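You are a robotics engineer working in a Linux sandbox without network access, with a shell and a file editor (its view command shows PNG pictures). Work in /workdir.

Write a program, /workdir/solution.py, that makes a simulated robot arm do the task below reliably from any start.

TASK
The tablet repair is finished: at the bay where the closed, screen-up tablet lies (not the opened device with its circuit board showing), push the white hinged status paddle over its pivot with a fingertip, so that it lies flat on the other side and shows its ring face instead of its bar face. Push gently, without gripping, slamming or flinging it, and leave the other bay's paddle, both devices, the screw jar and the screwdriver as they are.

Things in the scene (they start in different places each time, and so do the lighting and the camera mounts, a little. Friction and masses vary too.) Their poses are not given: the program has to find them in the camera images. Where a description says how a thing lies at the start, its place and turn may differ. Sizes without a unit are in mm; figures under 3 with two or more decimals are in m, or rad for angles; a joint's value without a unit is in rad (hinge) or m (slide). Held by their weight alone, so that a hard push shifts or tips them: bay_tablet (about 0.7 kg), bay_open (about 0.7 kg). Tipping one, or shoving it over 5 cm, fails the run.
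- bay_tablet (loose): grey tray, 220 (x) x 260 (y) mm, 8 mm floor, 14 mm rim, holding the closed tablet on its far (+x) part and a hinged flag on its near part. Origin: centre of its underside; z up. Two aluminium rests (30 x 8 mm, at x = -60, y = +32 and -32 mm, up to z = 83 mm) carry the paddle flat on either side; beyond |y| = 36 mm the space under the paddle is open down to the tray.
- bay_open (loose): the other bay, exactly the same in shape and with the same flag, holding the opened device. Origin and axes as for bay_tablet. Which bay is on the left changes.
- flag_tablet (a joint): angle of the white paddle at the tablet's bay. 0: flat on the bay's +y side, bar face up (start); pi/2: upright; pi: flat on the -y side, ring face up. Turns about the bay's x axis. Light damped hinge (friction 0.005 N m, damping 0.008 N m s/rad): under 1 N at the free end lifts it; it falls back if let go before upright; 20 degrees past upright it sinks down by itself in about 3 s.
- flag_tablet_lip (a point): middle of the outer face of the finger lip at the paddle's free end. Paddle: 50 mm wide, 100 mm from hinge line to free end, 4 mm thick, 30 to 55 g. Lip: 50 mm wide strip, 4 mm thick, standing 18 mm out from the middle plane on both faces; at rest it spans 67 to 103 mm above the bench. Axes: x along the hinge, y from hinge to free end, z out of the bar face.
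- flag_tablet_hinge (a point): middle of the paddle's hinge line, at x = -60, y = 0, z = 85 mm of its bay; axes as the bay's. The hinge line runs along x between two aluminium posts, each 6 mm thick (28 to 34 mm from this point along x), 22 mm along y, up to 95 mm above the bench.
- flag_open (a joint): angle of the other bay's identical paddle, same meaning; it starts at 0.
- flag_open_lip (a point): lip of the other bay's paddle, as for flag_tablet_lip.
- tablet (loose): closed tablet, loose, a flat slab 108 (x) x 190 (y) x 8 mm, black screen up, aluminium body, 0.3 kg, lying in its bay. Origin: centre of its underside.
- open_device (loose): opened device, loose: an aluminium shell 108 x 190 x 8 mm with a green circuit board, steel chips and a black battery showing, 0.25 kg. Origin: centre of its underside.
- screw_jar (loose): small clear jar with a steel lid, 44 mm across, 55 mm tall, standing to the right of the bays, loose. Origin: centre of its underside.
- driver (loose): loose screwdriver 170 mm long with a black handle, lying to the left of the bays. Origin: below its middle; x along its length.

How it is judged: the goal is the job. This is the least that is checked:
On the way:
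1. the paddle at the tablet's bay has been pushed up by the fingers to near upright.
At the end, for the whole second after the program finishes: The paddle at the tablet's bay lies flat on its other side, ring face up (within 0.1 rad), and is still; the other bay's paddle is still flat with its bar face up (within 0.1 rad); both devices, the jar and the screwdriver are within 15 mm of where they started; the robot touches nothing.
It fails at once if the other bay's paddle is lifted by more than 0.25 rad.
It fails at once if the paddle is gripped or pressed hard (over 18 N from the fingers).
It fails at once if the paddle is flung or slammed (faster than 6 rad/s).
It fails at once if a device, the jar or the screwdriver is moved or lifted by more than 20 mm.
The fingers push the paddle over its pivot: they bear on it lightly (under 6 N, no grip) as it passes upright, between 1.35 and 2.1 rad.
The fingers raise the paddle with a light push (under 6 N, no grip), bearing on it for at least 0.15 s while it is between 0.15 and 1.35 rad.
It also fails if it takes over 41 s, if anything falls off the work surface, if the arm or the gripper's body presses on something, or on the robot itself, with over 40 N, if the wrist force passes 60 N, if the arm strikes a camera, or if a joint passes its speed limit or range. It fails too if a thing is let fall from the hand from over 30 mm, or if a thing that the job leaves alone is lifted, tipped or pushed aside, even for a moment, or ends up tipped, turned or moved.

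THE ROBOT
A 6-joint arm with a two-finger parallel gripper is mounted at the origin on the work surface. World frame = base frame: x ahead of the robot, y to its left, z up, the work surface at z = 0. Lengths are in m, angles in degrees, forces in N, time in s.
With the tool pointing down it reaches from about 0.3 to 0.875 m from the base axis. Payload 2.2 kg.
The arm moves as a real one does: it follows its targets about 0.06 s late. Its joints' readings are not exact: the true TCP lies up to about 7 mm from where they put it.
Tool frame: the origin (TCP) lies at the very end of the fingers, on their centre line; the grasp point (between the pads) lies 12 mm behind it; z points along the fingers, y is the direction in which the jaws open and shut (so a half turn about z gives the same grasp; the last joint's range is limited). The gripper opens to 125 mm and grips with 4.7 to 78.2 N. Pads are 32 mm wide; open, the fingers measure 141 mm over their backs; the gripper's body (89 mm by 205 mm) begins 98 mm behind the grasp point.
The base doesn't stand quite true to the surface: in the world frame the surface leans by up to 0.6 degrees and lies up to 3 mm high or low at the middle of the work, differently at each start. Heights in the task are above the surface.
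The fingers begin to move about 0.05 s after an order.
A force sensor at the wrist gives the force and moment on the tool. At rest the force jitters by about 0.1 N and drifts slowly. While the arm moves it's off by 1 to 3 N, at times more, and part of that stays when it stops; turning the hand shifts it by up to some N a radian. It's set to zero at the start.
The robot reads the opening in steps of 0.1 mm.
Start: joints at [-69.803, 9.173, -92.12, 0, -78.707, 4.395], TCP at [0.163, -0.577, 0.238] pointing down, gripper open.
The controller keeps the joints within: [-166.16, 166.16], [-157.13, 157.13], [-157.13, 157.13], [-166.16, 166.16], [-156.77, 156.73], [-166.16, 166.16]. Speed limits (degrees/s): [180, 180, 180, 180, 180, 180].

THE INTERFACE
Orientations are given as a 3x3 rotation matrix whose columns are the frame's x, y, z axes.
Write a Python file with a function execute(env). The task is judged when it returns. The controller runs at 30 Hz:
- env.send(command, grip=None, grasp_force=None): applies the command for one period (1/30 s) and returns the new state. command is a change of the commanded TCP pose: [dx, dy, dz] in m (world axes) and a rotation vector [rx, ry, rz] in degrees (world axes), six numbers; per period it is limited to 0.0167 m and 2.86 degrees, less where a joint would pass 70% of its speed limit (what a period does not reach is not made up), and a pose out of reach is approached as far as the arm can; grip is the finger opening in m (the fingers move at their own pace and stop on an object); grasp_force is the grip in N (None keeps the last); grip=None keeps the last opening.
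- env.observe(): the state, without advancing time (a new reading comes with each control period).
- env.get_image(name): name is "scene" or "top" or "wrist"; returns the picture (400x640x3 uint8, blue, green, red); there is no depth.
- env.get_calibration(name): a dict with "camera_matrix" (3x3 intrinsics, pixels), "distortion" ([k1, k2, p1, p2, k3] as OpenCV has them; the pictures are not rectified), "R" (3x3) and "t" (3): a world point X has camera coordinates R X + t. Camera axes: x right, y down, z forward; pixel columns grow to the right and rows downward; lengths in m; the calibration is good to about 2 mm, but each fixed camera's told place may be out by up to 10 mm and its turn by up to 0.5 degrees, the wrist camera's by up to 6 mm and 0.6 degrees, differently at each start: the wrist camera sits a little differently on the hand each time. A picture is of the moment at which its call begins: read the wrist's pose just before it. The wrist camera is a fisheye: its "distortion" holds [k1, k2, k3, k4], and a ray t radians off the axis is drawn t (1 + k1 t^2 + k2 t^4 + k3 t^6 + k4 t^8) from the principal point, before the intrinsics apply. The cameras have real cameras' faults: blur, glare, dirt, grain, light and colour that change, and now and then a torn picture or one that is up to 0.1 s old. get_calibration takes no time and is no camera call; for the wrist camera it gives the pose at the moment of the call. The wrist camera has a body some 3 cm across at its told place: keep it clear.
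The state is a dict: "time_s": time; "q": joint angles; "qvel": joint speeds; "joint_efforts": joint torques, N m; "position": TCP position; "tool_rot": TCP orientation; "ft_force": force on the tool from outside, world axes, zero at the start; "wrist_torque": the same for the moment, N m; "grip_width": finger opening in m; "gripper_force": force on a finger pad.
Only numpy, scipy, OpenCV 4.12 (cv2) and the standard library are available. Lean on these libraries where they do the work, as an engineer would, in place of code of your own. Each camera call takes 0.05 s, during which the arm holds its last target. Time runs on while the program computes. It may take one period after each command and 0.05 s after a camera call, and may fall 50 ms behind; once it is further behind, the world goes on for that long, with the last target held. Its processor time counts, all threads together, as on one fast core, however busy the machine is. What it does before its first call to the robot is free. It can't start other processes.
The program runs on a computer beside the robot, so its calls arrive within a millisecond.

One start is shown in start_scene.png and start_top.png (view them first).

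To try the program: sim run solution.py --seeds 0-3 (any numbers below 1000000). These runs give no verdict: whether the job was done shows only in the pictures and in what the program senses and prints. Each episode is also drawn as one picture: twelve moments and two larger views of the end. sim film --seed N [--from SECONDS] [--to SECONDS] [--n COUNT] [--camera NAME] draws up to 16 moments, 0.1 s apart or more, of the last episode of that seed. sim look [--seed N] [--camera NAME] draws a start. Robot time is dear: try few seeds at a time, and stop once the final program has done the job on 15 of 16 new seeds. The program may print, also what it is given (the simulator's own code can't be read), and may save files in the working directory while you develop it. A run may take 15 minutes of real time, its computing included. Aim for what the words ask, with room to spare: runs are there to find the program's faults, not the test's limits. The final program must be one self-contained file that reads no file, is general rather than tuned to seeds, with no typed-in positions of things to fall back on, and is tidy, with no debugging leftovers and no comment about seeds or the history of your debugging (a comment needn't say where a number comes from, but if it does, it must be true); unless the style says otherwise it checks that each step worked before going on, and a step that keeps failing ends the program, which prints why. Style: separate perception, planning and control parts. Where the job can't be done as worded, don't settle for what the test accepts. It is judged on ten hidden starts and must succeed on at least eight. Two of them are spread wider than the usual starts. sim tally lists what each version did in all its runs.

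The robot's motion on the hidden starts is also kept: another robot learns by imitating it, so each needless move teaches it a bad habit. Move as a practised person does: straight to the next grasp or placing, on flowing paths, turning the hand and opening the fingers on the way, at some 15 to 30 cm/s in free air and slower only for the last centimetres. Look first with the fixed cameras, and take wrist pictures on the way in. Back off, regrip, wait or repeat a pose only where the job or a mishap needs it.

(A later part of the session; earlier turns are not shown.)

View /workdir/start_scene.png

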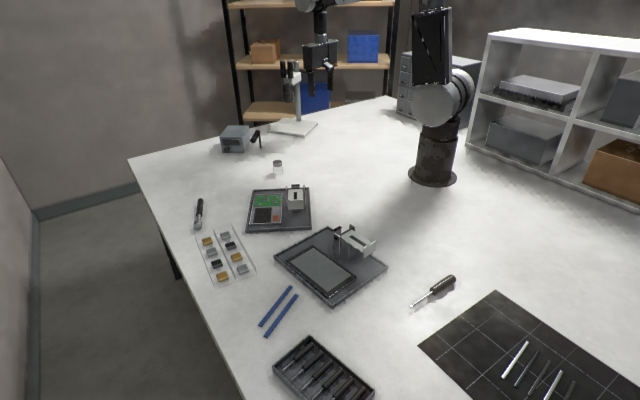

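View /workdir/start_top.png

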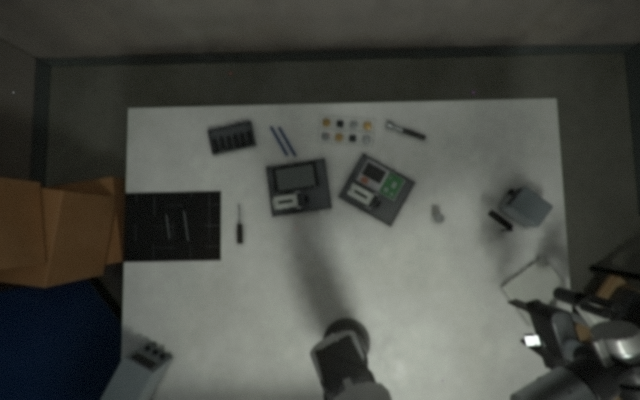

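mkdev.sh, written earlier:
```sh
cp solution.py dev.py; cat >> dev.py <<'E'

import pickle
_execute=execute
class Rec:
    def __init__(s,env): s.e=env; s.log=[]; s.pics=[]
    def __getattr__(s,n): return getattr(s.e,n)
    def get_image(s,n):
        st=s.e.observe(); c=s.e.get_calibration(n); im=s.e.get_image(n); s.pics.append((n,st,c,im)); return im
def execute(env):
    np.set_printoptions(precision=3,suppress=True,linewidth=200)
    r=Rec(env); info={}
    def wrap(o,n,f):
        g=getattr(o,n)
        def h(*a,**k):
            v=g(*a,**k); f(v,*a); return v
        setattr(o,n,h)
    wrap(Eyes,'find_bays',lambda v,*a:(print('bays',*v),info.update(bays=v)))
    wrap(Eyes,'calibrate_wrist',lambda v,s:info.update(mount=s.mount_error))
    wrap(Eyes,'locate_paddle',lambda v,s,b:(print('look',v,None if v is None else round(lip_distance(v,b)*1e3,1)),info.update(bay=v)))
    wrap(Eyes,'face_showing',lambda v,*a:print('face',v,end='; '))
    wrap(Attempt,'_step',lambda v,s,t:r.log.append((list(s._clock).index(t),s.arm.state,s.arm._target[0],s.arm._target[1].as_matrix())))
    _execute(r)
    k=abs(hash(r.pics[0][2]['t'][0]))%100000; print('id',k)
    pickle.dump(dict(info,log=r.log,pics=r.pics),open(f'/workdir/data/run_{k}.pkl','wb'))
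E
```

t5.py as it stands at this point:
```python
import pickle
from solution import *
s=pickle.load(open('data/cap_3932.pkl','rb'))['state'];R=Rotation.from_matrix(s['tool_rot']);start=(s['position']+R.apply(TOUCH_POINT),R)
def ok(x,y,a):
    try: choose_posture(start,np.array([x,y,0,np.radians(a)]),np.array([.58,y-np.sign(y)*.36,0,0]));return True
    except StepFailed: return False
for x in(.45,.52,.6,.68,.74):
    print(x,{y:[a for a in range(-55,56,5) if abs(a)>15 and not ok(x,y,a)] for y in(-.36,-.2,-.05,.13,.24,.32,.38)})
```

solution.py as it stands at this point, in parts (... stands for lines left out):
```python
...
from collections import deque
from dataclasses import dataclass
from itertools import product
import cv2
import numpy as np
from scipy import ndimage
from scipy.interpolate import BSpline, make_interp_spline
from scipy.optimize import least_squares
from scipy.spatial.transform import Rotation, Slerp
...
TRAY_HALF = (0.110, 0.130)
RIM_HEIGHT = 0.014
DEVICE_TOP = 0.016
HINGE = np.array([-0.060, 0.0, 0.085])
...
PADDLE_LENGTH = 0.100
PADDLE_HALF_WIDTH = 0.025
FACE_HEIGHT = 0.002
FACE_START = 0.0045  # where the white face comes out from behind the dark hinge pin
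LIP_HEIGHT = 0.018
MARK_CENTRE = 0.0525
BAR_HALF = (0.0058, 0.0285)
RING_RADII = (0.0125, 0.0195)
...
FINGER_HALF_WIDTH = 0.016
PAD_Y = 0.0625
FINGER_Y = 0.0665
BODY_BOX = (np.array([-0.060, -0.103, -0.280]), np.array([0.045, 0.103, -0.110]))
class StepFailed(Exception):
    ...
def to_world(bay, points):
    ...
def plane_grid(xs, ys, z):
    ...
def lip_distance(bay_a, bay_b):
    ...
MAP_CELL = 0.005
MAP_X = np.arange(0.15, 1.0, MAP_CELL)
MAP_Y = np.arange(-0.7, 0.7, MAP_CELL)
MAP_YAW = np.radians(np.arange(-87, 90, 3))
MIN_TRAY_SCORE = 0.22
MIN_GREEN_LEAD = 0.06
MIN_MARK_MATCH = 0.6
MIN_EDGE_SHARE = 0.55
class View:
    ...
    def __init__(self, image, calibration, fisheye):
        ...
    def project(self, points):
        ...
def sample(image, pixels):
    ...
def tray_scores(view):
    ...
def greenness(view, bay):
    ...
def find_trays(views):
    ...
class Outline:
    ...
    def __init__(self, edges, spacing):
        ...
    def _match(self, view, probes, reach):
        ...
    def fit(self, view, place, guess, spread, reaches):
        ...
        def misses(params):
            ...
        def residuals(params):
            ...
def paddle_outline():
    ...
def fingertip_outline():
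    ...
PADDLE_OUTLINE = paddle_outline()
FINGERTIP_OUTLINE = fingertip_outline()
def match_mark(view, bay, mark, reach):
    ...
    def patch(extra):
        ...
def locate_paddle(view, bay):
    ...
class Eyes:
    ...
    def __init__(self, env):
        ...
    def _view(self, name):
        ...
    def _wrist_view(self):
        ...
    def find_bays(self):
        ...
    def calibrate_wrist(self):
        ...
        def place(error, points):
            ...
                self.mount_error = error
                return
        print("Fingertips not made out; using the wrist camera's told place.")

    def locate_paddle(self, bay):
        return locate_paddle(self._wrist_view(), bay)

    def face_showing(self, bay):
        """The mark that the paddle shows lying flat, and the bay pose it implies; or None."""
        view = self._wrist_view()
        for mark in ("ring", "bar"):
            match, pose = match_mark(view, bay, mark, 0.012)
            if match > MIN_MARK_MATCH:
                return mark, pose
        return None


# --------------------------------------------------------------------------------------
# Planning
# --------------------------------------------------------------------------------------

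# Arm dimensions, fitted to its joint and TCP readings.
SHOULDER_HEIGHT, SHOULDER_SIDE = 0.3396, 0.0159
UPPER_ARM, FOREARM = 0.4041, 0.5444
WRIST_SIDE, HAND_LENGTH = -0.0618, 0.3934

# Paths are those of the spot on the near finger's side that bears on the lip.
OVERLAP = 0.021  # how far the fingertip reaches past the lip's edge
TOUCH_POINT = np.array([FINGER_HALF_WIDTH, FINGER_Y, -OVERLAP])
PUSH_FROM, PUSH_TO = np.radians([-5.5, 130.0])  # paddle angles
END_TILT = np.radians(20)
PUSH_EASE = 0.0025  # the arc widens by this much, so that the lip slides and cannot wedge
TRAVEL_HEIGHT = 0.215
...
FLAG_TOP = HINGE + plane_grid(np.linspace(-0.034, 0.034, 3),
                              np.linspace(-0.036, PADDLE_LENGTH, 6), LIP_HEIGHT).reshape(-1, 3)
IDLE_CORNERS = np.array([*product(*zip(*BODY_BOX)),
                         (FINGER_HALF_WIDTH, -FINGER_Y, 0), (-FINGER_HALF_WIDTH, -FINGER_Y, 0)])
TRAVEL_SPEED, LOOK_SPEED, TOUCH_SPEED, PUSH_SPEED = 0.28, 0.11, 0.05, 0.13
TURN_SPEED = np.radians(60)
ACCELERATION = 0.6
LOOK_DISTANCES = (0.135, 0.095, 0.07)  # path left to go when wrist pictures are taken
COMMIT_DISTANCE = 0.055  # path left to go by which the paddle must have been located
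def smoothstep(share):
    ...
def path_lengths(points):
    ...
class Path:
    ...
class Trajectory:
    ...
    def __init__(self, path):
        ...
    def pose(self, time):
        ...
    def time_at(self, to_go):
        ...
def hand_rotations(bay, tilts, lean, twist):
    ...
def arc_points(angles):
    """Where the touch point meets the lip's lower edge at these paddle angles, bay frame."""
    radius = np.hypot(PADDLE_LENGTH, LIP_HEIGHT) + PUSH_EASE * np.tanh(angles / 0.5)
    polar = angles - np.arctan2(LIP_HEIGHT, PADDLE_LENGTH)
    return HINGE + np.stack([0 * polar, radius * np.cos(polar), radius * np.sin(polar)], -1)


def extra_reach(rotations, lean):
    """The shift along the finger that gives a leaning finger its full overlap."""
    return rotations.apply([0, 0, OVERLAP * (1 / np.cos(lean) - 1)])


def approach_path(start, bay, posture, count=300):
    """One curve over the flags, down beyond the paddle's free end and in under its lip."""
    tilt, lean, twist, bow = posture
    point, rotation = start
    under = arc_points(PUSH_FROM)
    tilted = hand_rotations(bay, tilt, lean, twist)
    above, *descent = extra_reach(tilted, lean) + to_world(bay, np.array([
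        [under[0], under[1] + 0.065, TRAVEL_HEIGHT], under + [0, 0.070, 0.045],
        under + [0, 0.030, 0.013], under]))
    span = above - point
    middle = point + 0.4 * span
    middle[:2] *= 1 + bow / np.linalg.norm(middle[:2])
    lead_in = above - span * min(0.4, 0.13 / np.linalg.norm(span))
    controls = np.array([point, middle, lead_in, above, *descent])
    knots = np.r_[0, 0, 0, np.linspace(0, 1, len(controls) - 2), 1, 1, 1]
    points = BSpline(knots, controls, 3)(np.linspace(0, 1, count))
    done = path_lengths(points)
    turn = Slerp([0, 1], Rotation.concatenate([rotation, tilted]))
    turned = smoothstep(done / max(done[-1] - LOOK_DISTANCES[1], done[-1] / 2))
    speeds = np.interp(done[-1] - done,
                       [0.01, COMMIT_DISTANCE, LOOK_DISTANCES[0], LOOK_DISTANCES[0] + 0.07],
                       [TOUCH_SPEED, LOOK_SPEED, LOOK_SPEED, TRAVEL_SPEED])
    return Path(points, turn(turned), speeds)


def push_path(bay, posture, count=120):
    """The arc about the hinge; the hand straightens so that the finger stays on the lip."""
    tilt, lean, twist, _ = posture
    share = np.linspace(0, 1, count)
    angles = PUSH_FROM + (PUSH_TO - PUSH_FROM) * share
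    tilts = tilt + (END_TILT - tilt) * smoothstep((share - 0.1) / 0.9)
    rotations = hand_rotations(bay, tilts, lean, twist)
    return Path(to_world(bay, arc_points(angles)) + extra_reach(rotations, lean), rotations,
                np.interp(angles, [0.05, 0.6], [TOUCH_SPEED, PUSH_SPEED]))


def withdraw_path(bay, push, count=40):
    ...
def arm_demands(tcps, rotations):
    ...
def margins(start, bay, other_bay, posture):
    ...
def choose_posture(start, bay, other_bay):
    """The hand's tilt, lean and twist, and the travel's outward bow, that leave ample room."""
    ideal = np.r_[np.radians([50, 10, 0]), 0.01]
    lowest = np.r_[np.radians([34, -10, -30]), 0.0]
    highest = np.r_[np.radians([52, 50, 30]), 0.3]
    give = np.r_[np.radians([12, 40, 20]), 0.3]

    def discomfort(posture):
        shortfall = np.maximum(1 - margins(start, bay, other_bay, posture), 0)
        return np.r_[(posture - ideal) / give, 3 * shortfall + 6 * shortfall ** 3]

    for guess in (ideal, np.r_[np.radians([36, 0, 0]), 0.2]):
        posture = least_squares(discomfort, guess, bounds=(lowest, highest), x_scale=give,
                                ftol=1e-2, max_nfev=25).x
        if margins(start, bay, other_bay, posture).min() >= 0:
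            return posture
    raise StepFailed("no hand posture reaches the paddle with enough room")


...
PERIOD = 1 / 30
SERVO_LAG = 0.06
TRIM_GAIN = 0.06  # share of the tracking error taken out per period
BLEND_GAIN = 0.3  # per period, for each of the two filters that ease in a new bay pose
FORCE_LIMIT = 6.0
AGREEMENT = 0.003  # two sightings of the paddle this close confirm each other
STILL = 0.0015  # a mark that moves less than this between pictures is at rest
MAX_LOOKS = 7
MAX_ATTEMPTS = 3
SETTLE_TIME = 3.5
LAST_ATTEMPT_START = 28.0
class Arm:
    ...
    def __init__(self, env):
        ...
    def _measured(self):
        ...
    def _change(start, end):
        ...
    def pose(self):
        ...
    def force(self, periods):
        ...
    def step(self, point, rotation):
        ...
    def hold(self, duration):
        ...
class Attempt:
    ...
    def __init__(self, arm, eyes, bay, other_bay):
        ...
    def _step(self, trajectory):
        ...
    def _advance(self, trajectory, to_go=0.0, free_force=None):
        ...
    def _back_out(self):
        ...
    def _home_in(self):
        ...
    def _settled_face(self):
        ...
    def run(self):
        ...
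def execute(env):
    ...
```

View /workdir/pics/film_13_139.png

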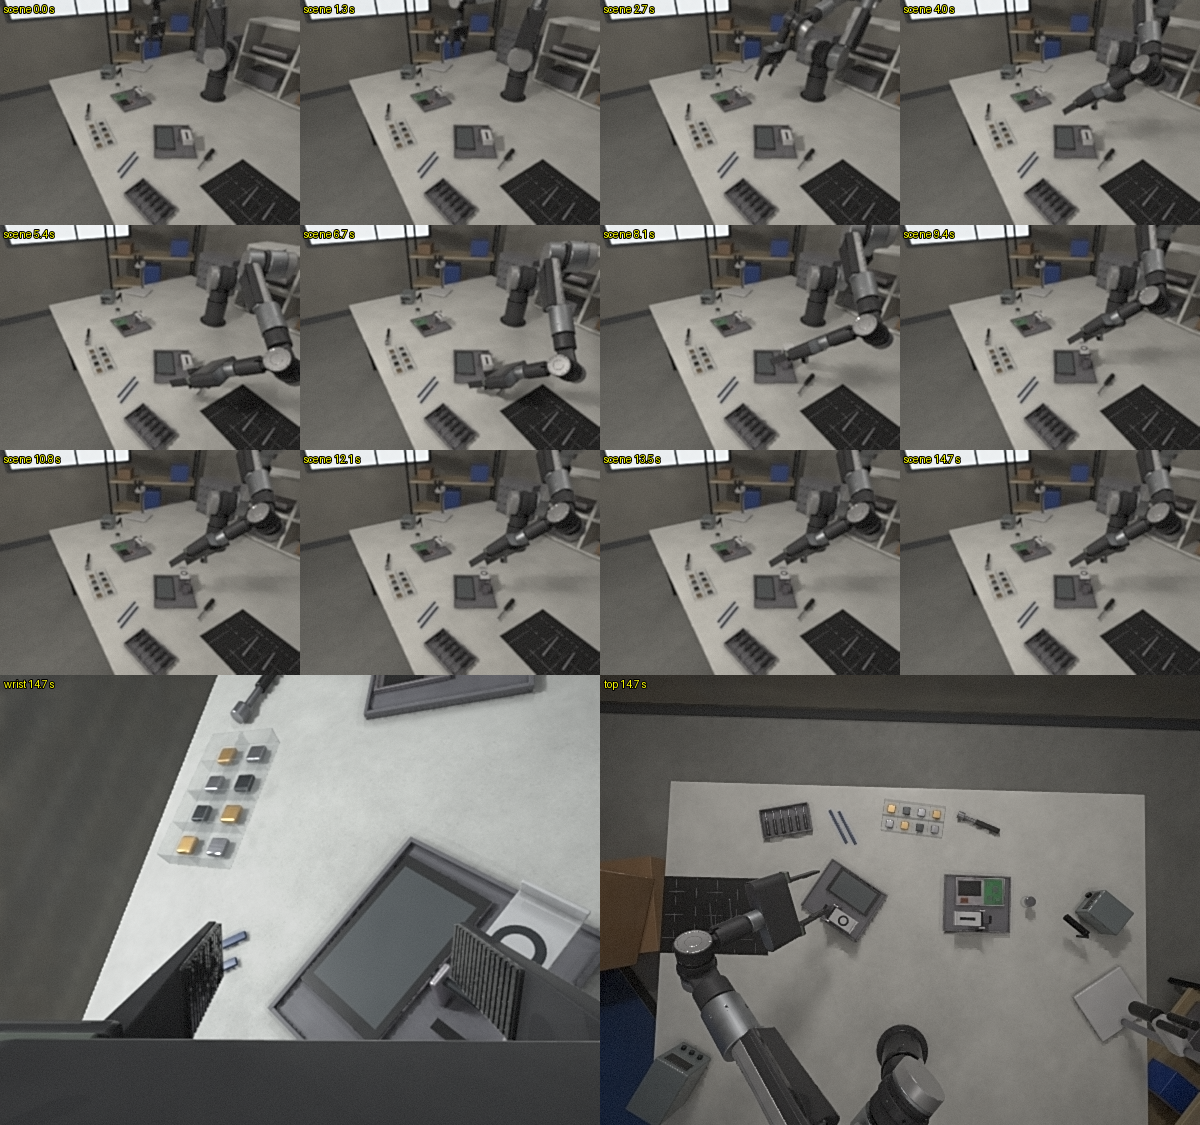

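```bash
cd /workdir; python3 - <<'E'
s=open('solution.py').read()
a=s.index("    def face_showing");b=s.index("# ----",a)
s=s[:a]+'''    def face_showing(self, bay):
        """The mark that the paddle shows lying flat, and the bay pose it implies; or None.

        A finger can hide the mark from the wrist camera, so the fixed ones back it up.
        """
        for camera, reach in (("wrist", 0.012), ("scene", 0.035), ("top", 0.025)):
            view = self._wrist_view() if camera == "wrist" else self._view(camera)
            for mark in ("ring", "bar"):
                match, pose = match_mark(view, bay, mark, reach)
                if match > MIN_MARK_MATCH:
                    return mark, pose
        return None


'''+s[b:]
open('solution.py','w').write(s)
E
cat > t6.py <<'E'
import pickle,glob,solution as S
from solution import *
np.set_printoptions(precision=2,suppress=True,linewidth=220)
s=pickle.load(open('data/cap_3932.pkl','rb'))['state'];R=Rotation.from_matrix(s['tool_rot']);start=(s['position']+R.apply(TOUCH_POINT),R)
m=S.margins;last=[]
def mm(*a): last[:]=[a[3]]; return m(*a)
S.margins=mm
for b in([.57,.24,0,-.576],[.68,.32,0,-.52],[.6,.32,0,-.7],[.7,.24,0,-.7]):
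    b=np.array(b);o=np.array([.58,-.2,0,0])
    try: choose_posture(start,b,o)
    except StepFailed: pass
    p=last[0];print(b,np.degrees(p[:3]),m(start,b,o,p))
    for P in(approach_path(start,b,p,16),push_path(b,p,8)):
        st,be,ro=arm_demands(P.points-P.rotations.apply(TOUCH_POINT),P.rotations);print('  ',st,np.degrees(ro).round())
for f in glob.glob('data/run_*'):
    d=pickle.load(open(f,'rb'))
    print([(n,mk,round(float(match_mark(View(im,c,False),d['bay'],mk,r)[0]),2)) for (n,st,c,im),r in zip(d['pics'][:2],(.025,.035)) for mk in('ring','bar')])
E
python3 t6.py
```

```text
[ 0.57  0.24  0.   -0.58] [ 34.    39.26 -29.99] [0.73 1.59 2.54 0.84 8.34 1.69]
   [0.67 0.46 0.42 0.54 0.66 0.76 0.82 0.85 0.87 0.88 0.88 0.88 0.87 0.85 0.83 0.81] [  4.  44. 103. 131. 138. 139. 137. 136. 136. 136. 137. 139. 140. 142. 144. 146.]
   [0.81 0.82 0.8  0.77 0.73 0.69 0.64 0.6 ] [146. 144. 144. 146. 148. 150. 153. 155.]
[ 0.68  0.32  0.   -0.52] [ 34.    50.   -25.44] [-0.5   1.62  2.37  0.27  8.66  0.6 ]
   [0.67 0.45 0.44 0.58 0.72 0.83 0.9  0.94 0.96 0.97 0.97 0.97 0.96 0.95 0.92 0.9 ] [  4.  49. 112. 138. 143. 140. 135. 129. 123. 124. 126. 127. 128. 129. 139. 143.]
   [0.9  0.9  0.89 0.86 0.81 0.77 0.72 0.68] [143. 141. 142. 145. 149. 153. 157. 160.]
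[ 0.6   0.32  0.   -0.7 ] [ 34.    50.   -29.96] [-0.64  1.56  2.5  -0.02  8.42  0.64]
   [0.67 0.44 0.43 0.58 0.73 0.84 0.91 0.95 0.97 0.98 0.98 0.98 0.97 0.96 0.94 0.91] [  4.  50. 114. 139. 144. 141. 135. 124. 125. 127. 128. 129. 130. 131. 138. 144.]
   [0.91 0.91 0.9  0.87 0.83 0.78 0.73 0.69] [144. 142. 143. 147. 151. 156. 160. 163.]
[ 0.7   0.24  0.   -0.7 ] [ 34.    50.   -25.77] [-0.68  1.92  2.3   0.15  8.03  0.6 ]
   [0.67 0.48 0.46 0.6  0.74 0.85 0.91 0.96 0.97 0.98 0.99 0.98 0.98 0.96 0.94 0.91] [  4.  49. 109. 136. 142. 139. 134. 124. 125. 126. 127. 128. 129. 130. 136. 142.]
   [0.91 0.92 0.9  0.87 0.83 0.78 0.73 0.7 ] [142. 140. 142. 145. 150. 154. 158. 162.]
[('top', 'ring', 0.28), ('top', 'bar', 0.81), ('scene', 'ring', 0.21), ('scene', 'bar', 0.75)]
[('top', 'ring', 0.3), ('top', 'bar', 0.79), ('scene', 'ring', 0.13), ('scene', 'bar', 0.81)]
[('top', 'ring', 0.31), ('top', 'bar', 0.83), ('scene', 'ring', 0.35), ('scene', 'bar', 0.91)]
[('top', 'ring', 0.24), ('top', 'bar', 0.79), ('scene', 'ring', 0.31), ('scene', 'bar', 0.91)]
[('top', 'ring', 0.18), ('top', 'bar', 0.8), ('scene', 'ring', 0.28), ('scene', 'bar', 0.9)]
```

```bash
cd /workdir; python3 - <<'E'
s=open('solution.py').read()
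def rep(a,b):
    global s
    assert s.count(a)==1,a
    s=s.replace(a,b)
rep("    tilt, lean, twist, bow = posture\n","    tilt, lean, twist, scoop, bow = posture\n")
rep("    tilt, lean, twist, _ = posture\n","    tilt, lean, twist = posture[:3]\n")
a=s.index("    done = path_lengths(points)");b=s.index("def push_path")
s=s[:a]+'''    done = path_lengths(points)
    to_go = done[-1] - done
    turn = Slerp([0, 1], Rotation.concatenate([rotation, tilted]))
    turned = smoothstep(done / max(done[-1] - LOOK_DISTANCES[1], done[-1] / 2))
    held_back = scoop * turned * smoothstep(to_go / LOOK_DISTANCES[-1])
    hinge_axis = [np.cos(bay[3]), np.sin(bay[3]), 0]
    speeds = np.interp(to_go, [0.01, COMMIT_DISTANCE, LOOK_DISTANCES[0], LOOK_DISTANCES[0] + 0.07],
                       [TOUCH_SPEED, LOOK_SPEED, LOOK_SPEED, TRAVEL_SPEED])
    return Path(points, Rotation.from_rotvec(np.outer(held_back, hinge_axis)) * turn(turned),
                speeds)


'''+s[b:]
a=s.index('    """The hand\'s tilt, lean and twist, and');b=s.index("    def discomfort")
s=s[:a]+'''    """The posture nearest the ideal one that leaves ample room.

    A posture is the hand's tilt, lean and twist under the lip, the part of the tilt that is
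    left for a final scoop, and how far the travel bows away from the base.
    """
    ideal = np.r_[np.radians([50, 10, 0, 1]), 0.01]
    lowest = np.r_[np.radians([34, -10, -30, 0]), 0.0]
    highest = np.r_[np.radians([52, 50, 30, 15]), 0.3]
    give = np.r_[np.radians([12, 40, 20, 15]), 0.3]

'''+s[b:]
rep("np.radians([36, 0, 0]), 0.2","np.radians([36, 0, 0, 1]), 0.2")
open('solution.py','w').write(s)
E
python3 t5.py
cat > t7.py <<'E'
import pickle
from solution import *
np.set_printoptions(precision=2,suppress=True,linewidth=220)
d=pickle.load(open('data/cap_3932.pkl','rb'));s=d['state'];R=Rotation.from_matrix(s['tool_rot']);start=(s['position']+R.apply(TOUCH_POINT),R);v=View(d['wrist'][1][0],d['wrist'][0],True)
rng=np.random.default_rng(0);O=[];fails=0
F=np.array([[i,j,k] for i in np.linspace(-.016,.016,5) for j in(.0625,.0705) for k in np.linspace(0,-.1,51)])
def box(L,lo,hi): return np.linalg.norm(np.maximum(np.maximum(lo-L,L-hi),0),axis=-1).min()
for _ in range(400):
    y=rng.choice([rng.uniform(.12,.35),rng.uniform(-.35,-.05)]);b=np.array([rng.uniform(.46,.72),y,0,np.radians(rng.uniform(-45,45))]);o=np.array([.58,y-np.sign(y)*.36,0,0])
    try:p=choose_posture(start,b,o)
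    except StepFailed: fails+=1;continue
    A=approach_path(start,b,p);T=Trajectory(A);px=[]
    for g in LOOK_DISTANCES+(COMMIT_DISTANCE,):
        c,r=T.pose(T.time_at(g));px.append(v.project(R.apply(r.inv().apply(to_world(b,PADDLE_OUTLINE.points)-c)+TOUCH_POINT)+s['position']))
    px=np.vstack(px)
    L=(A.points[:,None]+(F-TOUCH_POINT)@A.rotations.as_matrix().transpose(0,2,1)-b[:3])@Rotation.from_euler('z',b[3]).as_matrix()
    O.append([*b[:2],np.degrees(b[3]),*np.degrees(p[:4]),*px.min(0),*px.max(0),1e3*box(L-HINGE,[-.025,.096,-.018],[.025,.1,.018]),1e3*L[...,2].min(),1e3*box(L,[-.015,-.115,0],[.1,.115,.016])])
O=np.array(O);print(fails);print(O.min(0));print(np.median(O,0));print(O.max(0));print(O[np.argsort(O[:,-3])[:4]]);print(O[np.argsort(O[:,8])[:3]])
E
python3 t7.py
```

```text
0.45 {-0.36: [], -0.2: [50], -0.05: [], 0.13: [], 0.24: [-55], 0.32: [-55, -50], 0.38: [-55, -50, -45]}
0.52 {-0.36: [], -0.2: [], -0.05: [], 0.13: [], 0.24: [], 0.32: [-55, -50], 0.38: [-55, -50, -45, -40]}
0.6 {-0.36: [], -0.2: [], -0.05: [], 0.13: [], 0.24: [-55], 0.32: [-55, -50, -45], 0.38: [-55, -50, -45, -40, -35]}
0.68 {-0.36: [], -0.2: [], -0.05: [], 0.13: [], 0.24: [-55, -50, -45], 0.32: [-55, -50, -45, -40, -35], 0.38: [-55, -50, -45, -40, -35, -30]}
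0.74 {-0.36: [], -0.2: [], -0.05: [], 0.13: [-55, -50], 0.24: [-55, -50, -45, -40], 0.32: [-55, -50, -45, -40, -35, -30], 0.38: [-55, -50, -45, -40, -35, -30, -25]}
4
[  0.46  -0.35 -44.97  34.   -10.   -30.     0.47 314.12   2.19 491.16 183.48   1.05  13.49  26.05]
[  0.59  -0.08   1.6   49.37  10.     0.     1.71 410.76  63.04 530.27 224.37   5.36  19.17  37.58]
[  0.72   0.35  44.96  51.35  50.    24.01  15.   504.47  72.92 696.99 249.72   5.53  21.61  41.35]
[[  0.7    0.27 -31.09  34.    48.94 -29.98  14.97 503.62  39.32 694.58 247.74   1.05  13.67  26.95]
 [  0.57   0.24 -44.97  34.    32.76 -30.    15.   484.57  27.   659.39 219.83   1.06  17.11  37.15]
 [  0.55   0.27 -41.34  34.06  32.55 -29.9   13.71 483.71  30.18 656.96 222.12   1.07  17.15  37.24]
 [  0.67   0.32 -28.13  34.    48.6  -30.    14.93 503.34  39.25 693.78 247.19   1.07  13.73  27.23]]
[[  0.46  -0.24  38.69  34.   -10.    24.01  12.9  314.12   2.19 494.11 183.48   1.56  21.61  32.91]
 [  0.52   0.28 -34.15  34.12  20.65 -19.96  12.68 452.59   4.96 611.68 191.69   1.72  19.85  41.08]
 [  0.47   0.35 -25.62  34.05  21.23 -20.72  10.87 452.01  11.43 611.8  197.19   1.65  19.74  40.95]]
```

```bash
cd /workdir; python3 - <<'E'
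s=open('solution.py').read()
a=s.index("def extra_reach");b=s.index("def approach_path")
s=s[:a]+'''def touch_shift(rotations, lean, twist):
    """Allow for a twisted finger's leading corner and a leaning finger's shorter overlap."""
    corner = (FINGER_Y - PAD_Y) * abs(np.tan(twist))
    return rotations.apply([-corner, 0, OVERLAP * (1 / np.cos(lean) - 1)])


'''+s[b:]
s=s.replace("extra_reach(tilted, lean)","touch_shift(tilted, lean, twist)")
s=s.replace('''extra_reach(rotations, lean), rotations,
                np.interp''','''touch_shift(rotations, lean, twist),
                rotations, np.interp''')
open('solution.py','w').write(s)
E
python3 t7.py | head -4; sh mkdev.sh
(cat dev.py; echo "choose_posture=lambda *a: np.r_[np.radians([34,49,-30,15]),.01]") > devx.py
(cat dev.py; cat <<'E'
_run=Attempt.run; _home=Attempt._home_in; N=[0]
def home(s):
    _home(s)
    if N[0]==2: s.bay=np.r_[to_world(s.bay,np.array([-.055,0,0])),s.bay[3]]; s.true=to_world(s.bay,np.array([.055,0,0]))
_sf=Attempt._settled_face
def sf(s):
    if N[0]==2: s.bay=np.r_[s.true,s.bay[3]]
    return _sf(s)
_force=Arm.force
def run(s):
    N[0]+=1
    Arm.force=(lambda a,n:_force(a,n)+(9 if s._clock[s._push]>.7 else 0)) if N[0]==1 else _force
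    return _run(s)
Attempt.run=run; Attempt._home_in=home; Attempt._settled_face=sf
E
) > devr.py
sim run devx.py --seeds 139-139; sim run devr.py --seeds 5-5
```

```text
4
[  0.46  -0.35 -44.97  34.   -10.   -30.     0.53 312.39   0.49 490.79 182.65   3.05  11.65  25.89]
[  0.59  -0.08   1.6   49.36  10.     0.     1.72 410.78  62.98 530.27 224.3    5.43  19.17  37.58]
[  0.72   0.35  44.96  51.41  50.    25.01  15.   504.47  71.3  696.91 246.53   5.74  20.65  41.37]
seed 139: ran (11.49 s, 0.28 s of it while the program computed)
  peaks (forces smoothed over 0.04 s; joint_speed as a share of its limit): {'wrist_N': 2.86, 'joint_speed': 0.41}
  printed:
    bays [ 0.57   0.24   0.    -0.576] [ 0.573 -0.285  0.     0.023]
    look [ 0.569  0.238 -0.004 -0.561] 5.0
    look [ 0.57   0.237 -0.004 -0.561] 0.8
    face ('ring', array([ 0.561,  0.229, -0.004, -0.561])); face ('ring', array([ 0.561,  0.229, -0.004, -0.561])); Done: the paddle at the tablet's bay lies ring face up.
    id 38652
seed 139 drawn, picture: /workdir/pics/film_16_139.png
1 run
seed 5: ran (21.9 s, 0.32 s of it while the program computed)
  peaks (forces smoothed over 0.04 s; joint_speed as a share of its limit): {'wrist_N': 4.92, 'joint_speed': 0.52}
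  printed:
    bays [ 0.462 -0.203  0.    -0.262] [ 0.577  0.167  0.    -0.034]
    look [ 0.462 -0.202 -0.005 -0.246] 5.6
    look [ 0.462 -0.202 -0.005 -0.247] 0.3
    Attempt 1: the finger met too much resistance.
    look [ 0.462 -0.203 -0.006 -0.245] 1.0
    look [ 0.463 -0.202 -0.006 -0.247] 1.0
    face ('bar', array([ 0.461, -0.227, -0.006, -0.247])); face ('bar', array([ 0.461, -0.226, -0.006, -0.247])); Attempt 2: the paddle still lies bar face up.
    look [ 0.462 -0.202 -0.006 -0.246] 0.5
    look [ 0.462 -0.202 -0.006 -0.248] 0.4
    face ('ring', array([ 0.463, -0.198, -0.006, -0.248])); face ('ring', array([ 0.463, -0.198, -0.006, -0.248])); Done: the paddle at the tablet's bay lies ring face up.
    id 60728
seed 5 drawn, picture: /workdir/pics/film_17_5.png
1 run
```

View /workdir/pics/film_16_139.png

```bash
cd /workdir; sed -n '/^# Planning/,$p' solution.py; awk 'length>100' solution.py
```

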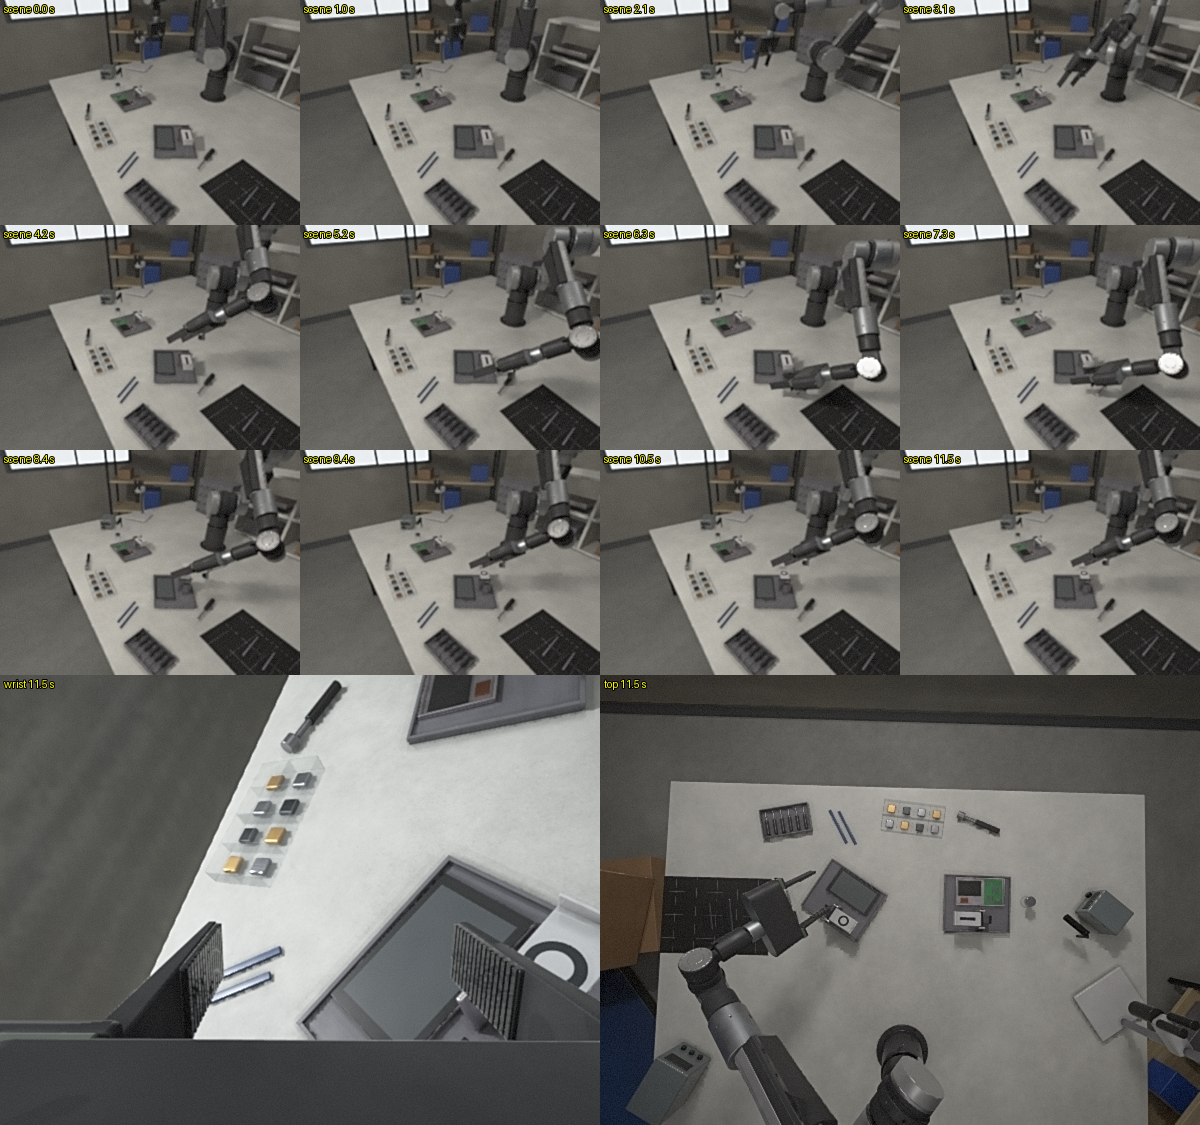

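```text
# Planning
# --------------------------------------------------------------------------------------

# Arm dimensions, fitted to its joint and TCP readings.
SHOULDER_HEIGHT, SHOULDER_SIDE = 0.3396, 0.0159
UPPER_ARM, FOREARM = 0.4041, 0.5444
WRIST_SIDE, HAND_LENGTH = -0.0618, 0.3934

# Paths are those of the spot on the near finger's side that bears on the lip.
OVERLAP = 0.021  # how far the fingertip reaches past the lip's edge
TOUCH_POINT = np.array([FINGER_HALF_WIDTH, FINGER_Y, -OVERLAP])
PUSH_FROM, PUSH_TO = np.radians([-5.5, 130.0])  # paddle angles
END_TILT = np.radians(20)
PUSH_EASE = 0.0025  # the arc widens by this much, so that the lip slides and cannot wedge
TRAVEL_HEIGHT = 0.215

# Points for clearance checks: over a resting flag; on the gripper's body and idle finger.
FLAG_TOP = HINGE + plane_grid(np.linspace(-0.034, 0.034, 3),
                              np.linspace(-0.036, PADDLE_LENGTH, 6), LIP_HEIGHT).reshape(-1, 3)
IDLE_CORNERS = np.array([*product(*zip(*BODY_BOX)),
                         (FINGER_HALF_WIDTH, -FINGER_Y, 0), (-FINGER_HALF_WIDTH, -FINGER_Y, 0)])

TRAVEL_SPEED, LOOK_SPEED, TOUCH_SPEED, PUSH_SPEED = 0.28, 0.11, 0.05, 0.13
TURN_SPEED = np.radians(60)
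ACCELERATION = 0.6
LOOK_DISTANCES = (0.135, 0.095, 0.07)  # path left to go when wrist pictures are taken
COMMIT_DISTANCE = 0.055  # path left to go by which the paddle must have been located


def smoothstep(share):
    share = np.clip(share, 0, 1)
    return share * share * (3 - 2 * share)


def path_lengths(points):
    return np.r_[0, np.cumsum(np.linalg.norm(np.diff(points, axis=0), axis=1))]


@dataclass
class Path:
    """Poses of the touch point, with the speed allowed at each."""
    points: np.ndarray
    rotations: Rotation
    speeds: np.ndarray


class Trajectory:
    """A path timed from rest to rest within the speed and acceleration limits."""

    def __init__(self, path):
        lengths = path_lengths(path.points)
        steps = np.diff(lengths)
        heading = np.gradient(path.points, lengths, axis=0)
        bend = np.linalg.norm(np.gradient(heading, lengths, axis=0), axis=1)
        turns = (path.rotations[1:] * path.rotations[:-1].inv()).magnitude()
        speeds = np.minimum(path.speeds, np.sqrt(ACCELERATION / (bend + 1e-9)))
        speeds[1:] = np.minimum(speeds[1:], TURN_SPEED * steps / (turns + 1e-12))
        speeds[[0, -1]] = 0
        gain = 2 * ACCELERATION * np.abs(lengths[:, None] - lengths)
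        speeds = np.sqrt(np.min(speeds ** 2 + gain, axis=1))
        self._times = np.r_[0, np.cumsum(2 * steps / (speeds[1:] + speeds[:-1]))]
        self._to_go = lengths[-1] - lengths
        self._point = make_interp_spline(self._times, path.points, k=3)
        self._rotation = Slerp(self._times, path.rotations)
        self.duration = self._times[-1]

    def pose(self, time):
        return self._point(time), self._rotation(time)

    def time_at(self, to_go):
        return np.interp(-to_go, -self._to_go, self._times)


def hand_rotations(bay, tilts, lean, twist):
    """Camera toward the bay's -y; the wrist tilts toward its +y and leans toward its -x."""
    down = Rotation.from_matrix([[0, -1, 0], [-1, 0, 0], [0, 0, -1]])
    tilted = Rotation.from_rotvec(np.multiply.outer(tilts, [-1, 0, 0]))
    return (Rotation.from_euler("z", bay[3]) * tilted * down
            * Rotation.from_euler("XZ", [lean, twist]))


def arc_points(angles):
    """Where the touch point meets the lip's lower edge at these paddle angles, bay frame."""
    radius = np.hypot(PADDLE_LENGTH, LIP_HEIGHT) + PUSH_EASE * np.tanh(angles / 0.5)
    polar = angles - np.arctan2(LIP_HEIGHT, PADDLE_LENGTH)
    return HINGE + np.stack([0 * polar, radius * np.cos(polar), radius * np.sin(polar)], -1)


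def touch_shift(rotations, lean, twist):
    """Allow for a twisted finger's leading corner and a leaning finger's shorter overlap."""
    corner = (FINGER_Y - PAD_Y) * abs(np.tan(twist))
    return rotations.apply([-corner, 0, OVERLAP * (1 / np.cos(lean) - 1)])


def approach_path(start, bay, posture, count=300):
    """One curve over the flags, down beyond the paddle's free end and in under its lip."""
    tilt, lean, twist, scoop, bow = posture
    point, rotation = start
    under = arc_points(PUSH_FROM)
    tilted = hand_rotations(bay, tilt, lean, twist)
    above, *descent = touch_shift(tilted, lean, twist) + to_world(bay, np.array([
        [under[0], under[1] + 0.065, TRAVEL_HEIGHT], under + [0, 0.070, 0.045],
        under + [0, 0.030, 0.013], under]))
    span = above - point
    middle = point + 0.4 * span
    middle[:2] *= 1 + bow / np.linalg.norm(middle[:2])
    lead_in = above - span * min(0.4, 0.13 / np.linalg.norm(span))
    controls = np.array([point, middle, lead_in, above, *descent])
    knots = np.r_[0, 0, 0, np.linspace(0, 1, len(controls) - 2), 1, 1, 1]
    points = BSpline(knots, controls, 3)(np.linspace(0, 1, count))
    done = path_lengths(points)
    to_go = done[-1] - done
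    turn = Slerp([0, 1], Rotation.concatenate([rotation, tilted]))
    turned = smoothstep(done / max(done[-1] - LOOK_DISTANCES[1], done[-1] / 2))
    held_back = scoop * turned * smoothstep(to_go / LOOK_DISTANCES[-1])
    hinge_axis = [np.cos(bay[3]), np.sin(bay[3]), 0]
    speeds = np.interp(to_go, [0.01, COMMIT_DISTANCE, LOOK_DISTANCES[0], LOOK_DISTANCES[0] + 0.07],
                       [TOUCH_SPEED, LOOK_SPEED, LOOK_SPEED, TRAVEL_SPEED])
    return Path(points, Rotation.from_rotvec(np.outer(held_back, hinge_axis)) * turn(turned),
                speeds)


def push_path(bay, posture, count=120):
    """The arc about the hinge; the hand straightens so that the finger stays on the lip."""
    tilt, lean, twist = posture[:3]
    share = np.linspace(0, 1, count)
    angles = PUSH_FROM + (PUSH_TO - PUSH_FROM) * share
    tilts = tilt + (END_TILT - tilt) * smoothstep((share - 0.1) / 0.9)
    rotations = hand_rotations(bay, tilts, lean, twist)
    return Path(to_world(bay, arc_points(angles)) + touch_shift(rotations, lean, twist),
                rotations, np.interp(angles, [0.05, 0.6], [TOUCH_SPEED, PUSH_SPEED]))


def withdraw_path(bay, push, count=40):
    """Up and back from the sinking paddle, which also clears the wrist camera's view."""
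    away = Rotation.from_euler("z", bay[3]).apply([0, 0.05, 0.05])
    return Path(np.linspace(push.points[-1], push.points[-1] + away, count),
                push.rotations[[-1] * count], np.full(count, TRAVEL_SPEED))


def arm_demands(tcps, rotations):
    """Shoulder-to-wrist distance, wrist bend and last joint angle at each tool pose."""
    tool_x, tool_y, tool_z = np.moveaxis(rotations.as_matrix(), -1, 0)
    pitch_axis = np.zeros_like(tcps)
    for _ in range(5):  # the wrist's offset lies along its pitch axis, found by iteration
        x, y, z = (tcps - HAND_LENGTH * tool_z - WRIST_SIDE * pitch_axis).T
        radius, height = np.hypot(x, y), z - SHOULDER_HEIGHT
        base = np.arctan2(y, x) - np.arctan2(SHOULDER_SIDE, radius)
        stretch = np.hypot(radius, height)
        cosine = (stretch ** 2 + FOREARM ** 2 - UPPER_ARM ** 2) / (2 * stretch * FOREARM)
        slope = np.arctan2(radius, height) + np.arccos(np.clip(cosine, -1, 1))
        forearm = np.c_[np.sin(slope) * np.cos(base), np.sin(slope) * np.sin(base), np.cos(slope)]
        pitch_axis = np.cross(forearm, tool_z)
        pitch_axis /= np.linalg.norm(pitch_axis, axis=1, keepdims=True)
    roll = np.arctan2(np.sum(pitch_axis * -tool_x, axis=1), np.sum(pitch_axis * -tool_y, axis=1))
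    return stretch, np.arccos(np.sum(forearm * tool_z, axis=1)), np.unwrap(roll)


def margins(start, bay, other_bay, posture):
    """The room that a posture leaves, each scaled from 0 (barely enough) to 1 (ample)."""
    paths = approach_path(start, bay, posture, 30), push_path(bay, posture, 8)
    rotations = Rotation.concatenate([path.rotations for path in paths])
    axes = rotations.as_matrix()
    tcps = np.vstack([path.points for path in paths]) - rotations.apply(TOUCH_POINT)
    stretch, bend, roll = arm_demands(tcps, rotations)
    flag = (to_world(other_bay, FLAG_TOP) - tcps[:, None]) @ axes
    flag_gap = np.maximum(BODY_BOX[0] - flag, flag - BODY_BOX[1]).max(axis=-1).min()
    device_gap = (tcps[:, 2:] + axes[:, 2] @ IDLE_CORNERS.T).min() - DEVICE_TOP
    value, least, ample = np.transpose([
        (stretch.max(), 0.935, 0.86),
        (stretch.min(), 0.25, 0.35),
        (np.degrees(bend.min()), 12, 35),
        (np.degrees(np.abs(roll).max()), 163, 153),
        (flag_gap, 0.005, 0.030),
        (device_gap, 0.005, 0.016)])
    return (value - least) / (ample - least)


def choose_posture(start, bay, other_bay):
    """The posture nearest the ideal one that leaves ample room.

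    A posture is the hand's tilt, lean and twist under the lip, the part of the tilt that is
    left for a final scoop, and how far the travel bows away from the base.
    """
    ideal = np.r_[np.radians([50, 10, 0, 1]), 0.01]
    lowest = np.r_[np.radians([34, -10, -30, 0]), 0.0]
    highest = np.r_[np.radians([52, 50, 30, 15]), 0.3]
    give = np.r_[np.radians([12, 40, 20, 15]), 0.3]

    def discomfort(posture):
        shortfall = np.maximum(1 - margins(start, bay, other_bay, posture), 0)
        return np.r_[(posture - ideal) / give, 3 * shortfall + 6 * shortfall ** 3]

    for guess in (ideal, np.r_[np.radians([36, 0, 0, 1]), 0.2]):
        posture = least_squares(discomfort, guess, bounds=(lowest, highest), x_scale=give,
                                ftol=1e-2, max_nfev=25).x
        if margins(start, bay, other_bay, posture).min() >= 0:
            return posture
    raise StepFailed("no hand posture reaches the paddle with enough room")


# --------------------------------------------------------------------------------------
# Control
# --------------------------------------------------------------------------------------

PERIOD = 1 / 30
SERVO_LAG = 0.06
TRIM_GAIN = 0.06  # share of the tracking error taken out per period
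BLEND_GAIN = 0.3  # per period, for each of the two filters that ease in a new bay pose
FORCE_LIMIT = 6.0
AGREEMENT = 0.003  # two sightings of the paddle this close confirm each other
STILL = 0.0015  # a mark that moves less than this between pictures is at rest
MAX_LOOKS = 7
MAX_ATTEMPTS = 3
SETTLE_TIME = 3.5
LAST_ATTEMPT_START = 28.0


class Arm:
    """Streams touch-point poses to the controller, trimming out steady tracking error."""

    def __init__(self, env):
        self.env = env
        self.state = env.observe()
        self._target = self._measured()
        self._recent = deque([self._target] * 3, maxlen=3)
        self._forces = deque([self.state["ft_force"]], maxlen=30)

    def _measured(self):
        return np.array(self.state["position"]), Rotation.from_matrix(self.state["tool_rot"])

    @staticmethod
    def _change(start, end):
        return np.r_[end[0] - start[0], (end[1] * start[1].inv()).as_rotvec(degrees=True)]

    def pose(self):
        tcp, rotation = self._target
        return tcp + rotation.apply(TOUCH_POINT), rotation

    def force(self, periods):
        """The wrist force, averaged over the last few periods."""
        return np.mean(list(self._forces)[-periods:], axis=0)

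    def step(self, point, rotation):
        target = point - rotation.apply(TOUCH_POINT), rotation
        due = self._recent[-1 - round(SERVO_LAG / PERIOD)]
        trim = TRIM_GAIN * self._change(self._measured(), due)
        self.state = self.env.send(self._change(self._target, target) + trim)
        self._target = target
        self._recent.append(target)
        self._forces.append(self.state["ft_force"])

    def hold(self, duration):
        for _ in range(round(duration / PERIOD)):
            self.step(*self.pose())


class Attempt:
    """One go at the paddle. Its paths move with the bay as the bay's pose is refined."""

    def __init__(self, arm, eyes, bay, other_bay):
        self.arm, self.eyes = arm, eyes
        self.bay = self._planned = self._easing = self._followed = bay
        posture = choose_posture(arm.pose(), bay, other_bay)
        self._approach = Trajectory(approach_path(arm.pose(), bay, posture))
        push = push_path(bay, posture)
        self._push = Trajectory(push)
        self._withdraw = Trajectory(withdraw_path(bay, push))
        self._clock = {self._approach: 0.0, self._push: 0.0, self._withdraw: 0.0}

    def _step(self, trajectory):
        self._easing = self._easing + BLEND_GAIN * (self.bay - self._easing)
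        self._followed = self._followed + BLEND_GAIN * (self._easing - self._followed)
        point, rotation = trajectory.pose(self._clock[trajectory])
        turn = Rotation.from_euler("z", self._followed[3] - self._planned[3])
        self.arm.step(turn.apply(point - self._planned[:3]) + self._followed[:3], turn * rotation)

    def _advance(self, trajectory, to_go=0.0, free_force=None):
        """Go on until to_go is left. False if the force strays too far from free_force."""
        while self._clock[trajectory] < trajectory.time_at(to_go):
            self._clock[trajectory] = min(self._clock[trajectory] + PERIOD, trajectory.duration)
            self._step(trajectory)
            if (free_force is not None
                    and np.linalg.norm(self.arm.force(3) - free_force) > FORCE_LIMIT):
                return False
        return True

    def _back_out(self):
        """Retrace the way in, as far as where the paddle is first looked at."""
        for trajectory, until in ((self._push, 0.0),
                                  (self._approach, self._approach.time_at(LOOK_DISTANCES[0]))):
            while self._clock[trajectory] > until:
                self._clock[trajectory] = max(self._clock[trajectory] - PERIOD, until)
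                self._step(trajectory)

    def _home_in(self):
        """Approach, taking wrist pictures until two of them agree on the paddle's pose."""
        sightings = []
        for look in range(MAX_LOOKS):
            on_the_way = look < len(LOOK_DISTANCES)
            self._advance(self._approach, LOOK_DISTANCES[look] if on_the_way else COMMIT_DISTANCE)
            seen = self.eyes.locate_paddle(self.bay)
            if seen is None:
                continue
            self.bay = seen
            if any(lip_distance(seen, earlier) < AGREEMENT for earlier in sightings):
                break
            sightings.append(seen)
        else:
            raise StepFailed("the wrist camera cannot locate the resting paddle")
        self._advance(self._approach, COMMIT_DISTANCE)
        while lip_distance(self._followed, self.bay) > 2 * AGREEMENT:
            self._step(self._approach)

    def _settled_face(self):
        """The mark that lies up, once two pictures running show it in the same place."""
        deadline = self.arm.state["time_s"] + SETTLE_TIME
        last = None
        while self.arm.state["time_s"] < deadline:
            self.arm.hold(0.1)
            seen = self.eyes.face_showing(self.bay)
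            if seen and last and seen[0] == last[0] and lip_distance(seen[1], last[1]) < STILL:
                return seen[0]
            last = seen
        raise StepFailed("the paddle is not seen lying flat and still on either side")

    def run(self):
        """None once the ring face lies up, otherwise what went wrong."""
        self._home_in()
        free_force = self.arm.force(30)
        if not (self._advance(self._approach, free_force=free_force)
                and self._advance(self._push, free_force=free_force)):
            self._back_out()
            return "the finger met too much resistance"
        self._advance(self._withdraw)
        return None if self._settled_face() == "ring" else "the paddle still lies bar face up"


def execute(env):
    eyes = Eyes(env)
    try:
        bay, other_bay = eyes.find_bays()
        eyes.calibrate_wrist()
        arm = Arm(env)
        for number in range(1, MAX_ATTEMPTS + 1):
            attempt = Attempt(arm, eyes, bay, other_bay)
            trouble = attempt.run()
            if trouble is None:
                print("Done: the paddle at the tablet's bay lies ring face up.")
                return
            print(f"Attempt {number}: {trouble}.")
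            if arm.state["time_s"] > LAST_ATTEMPT_START:
                break
            bay = attempt.bay
        raise StepFailed(f"no attempts left, and {trouble}")
    except StepFailed as failure:
        print(f"Stopped: {failure}.")
```

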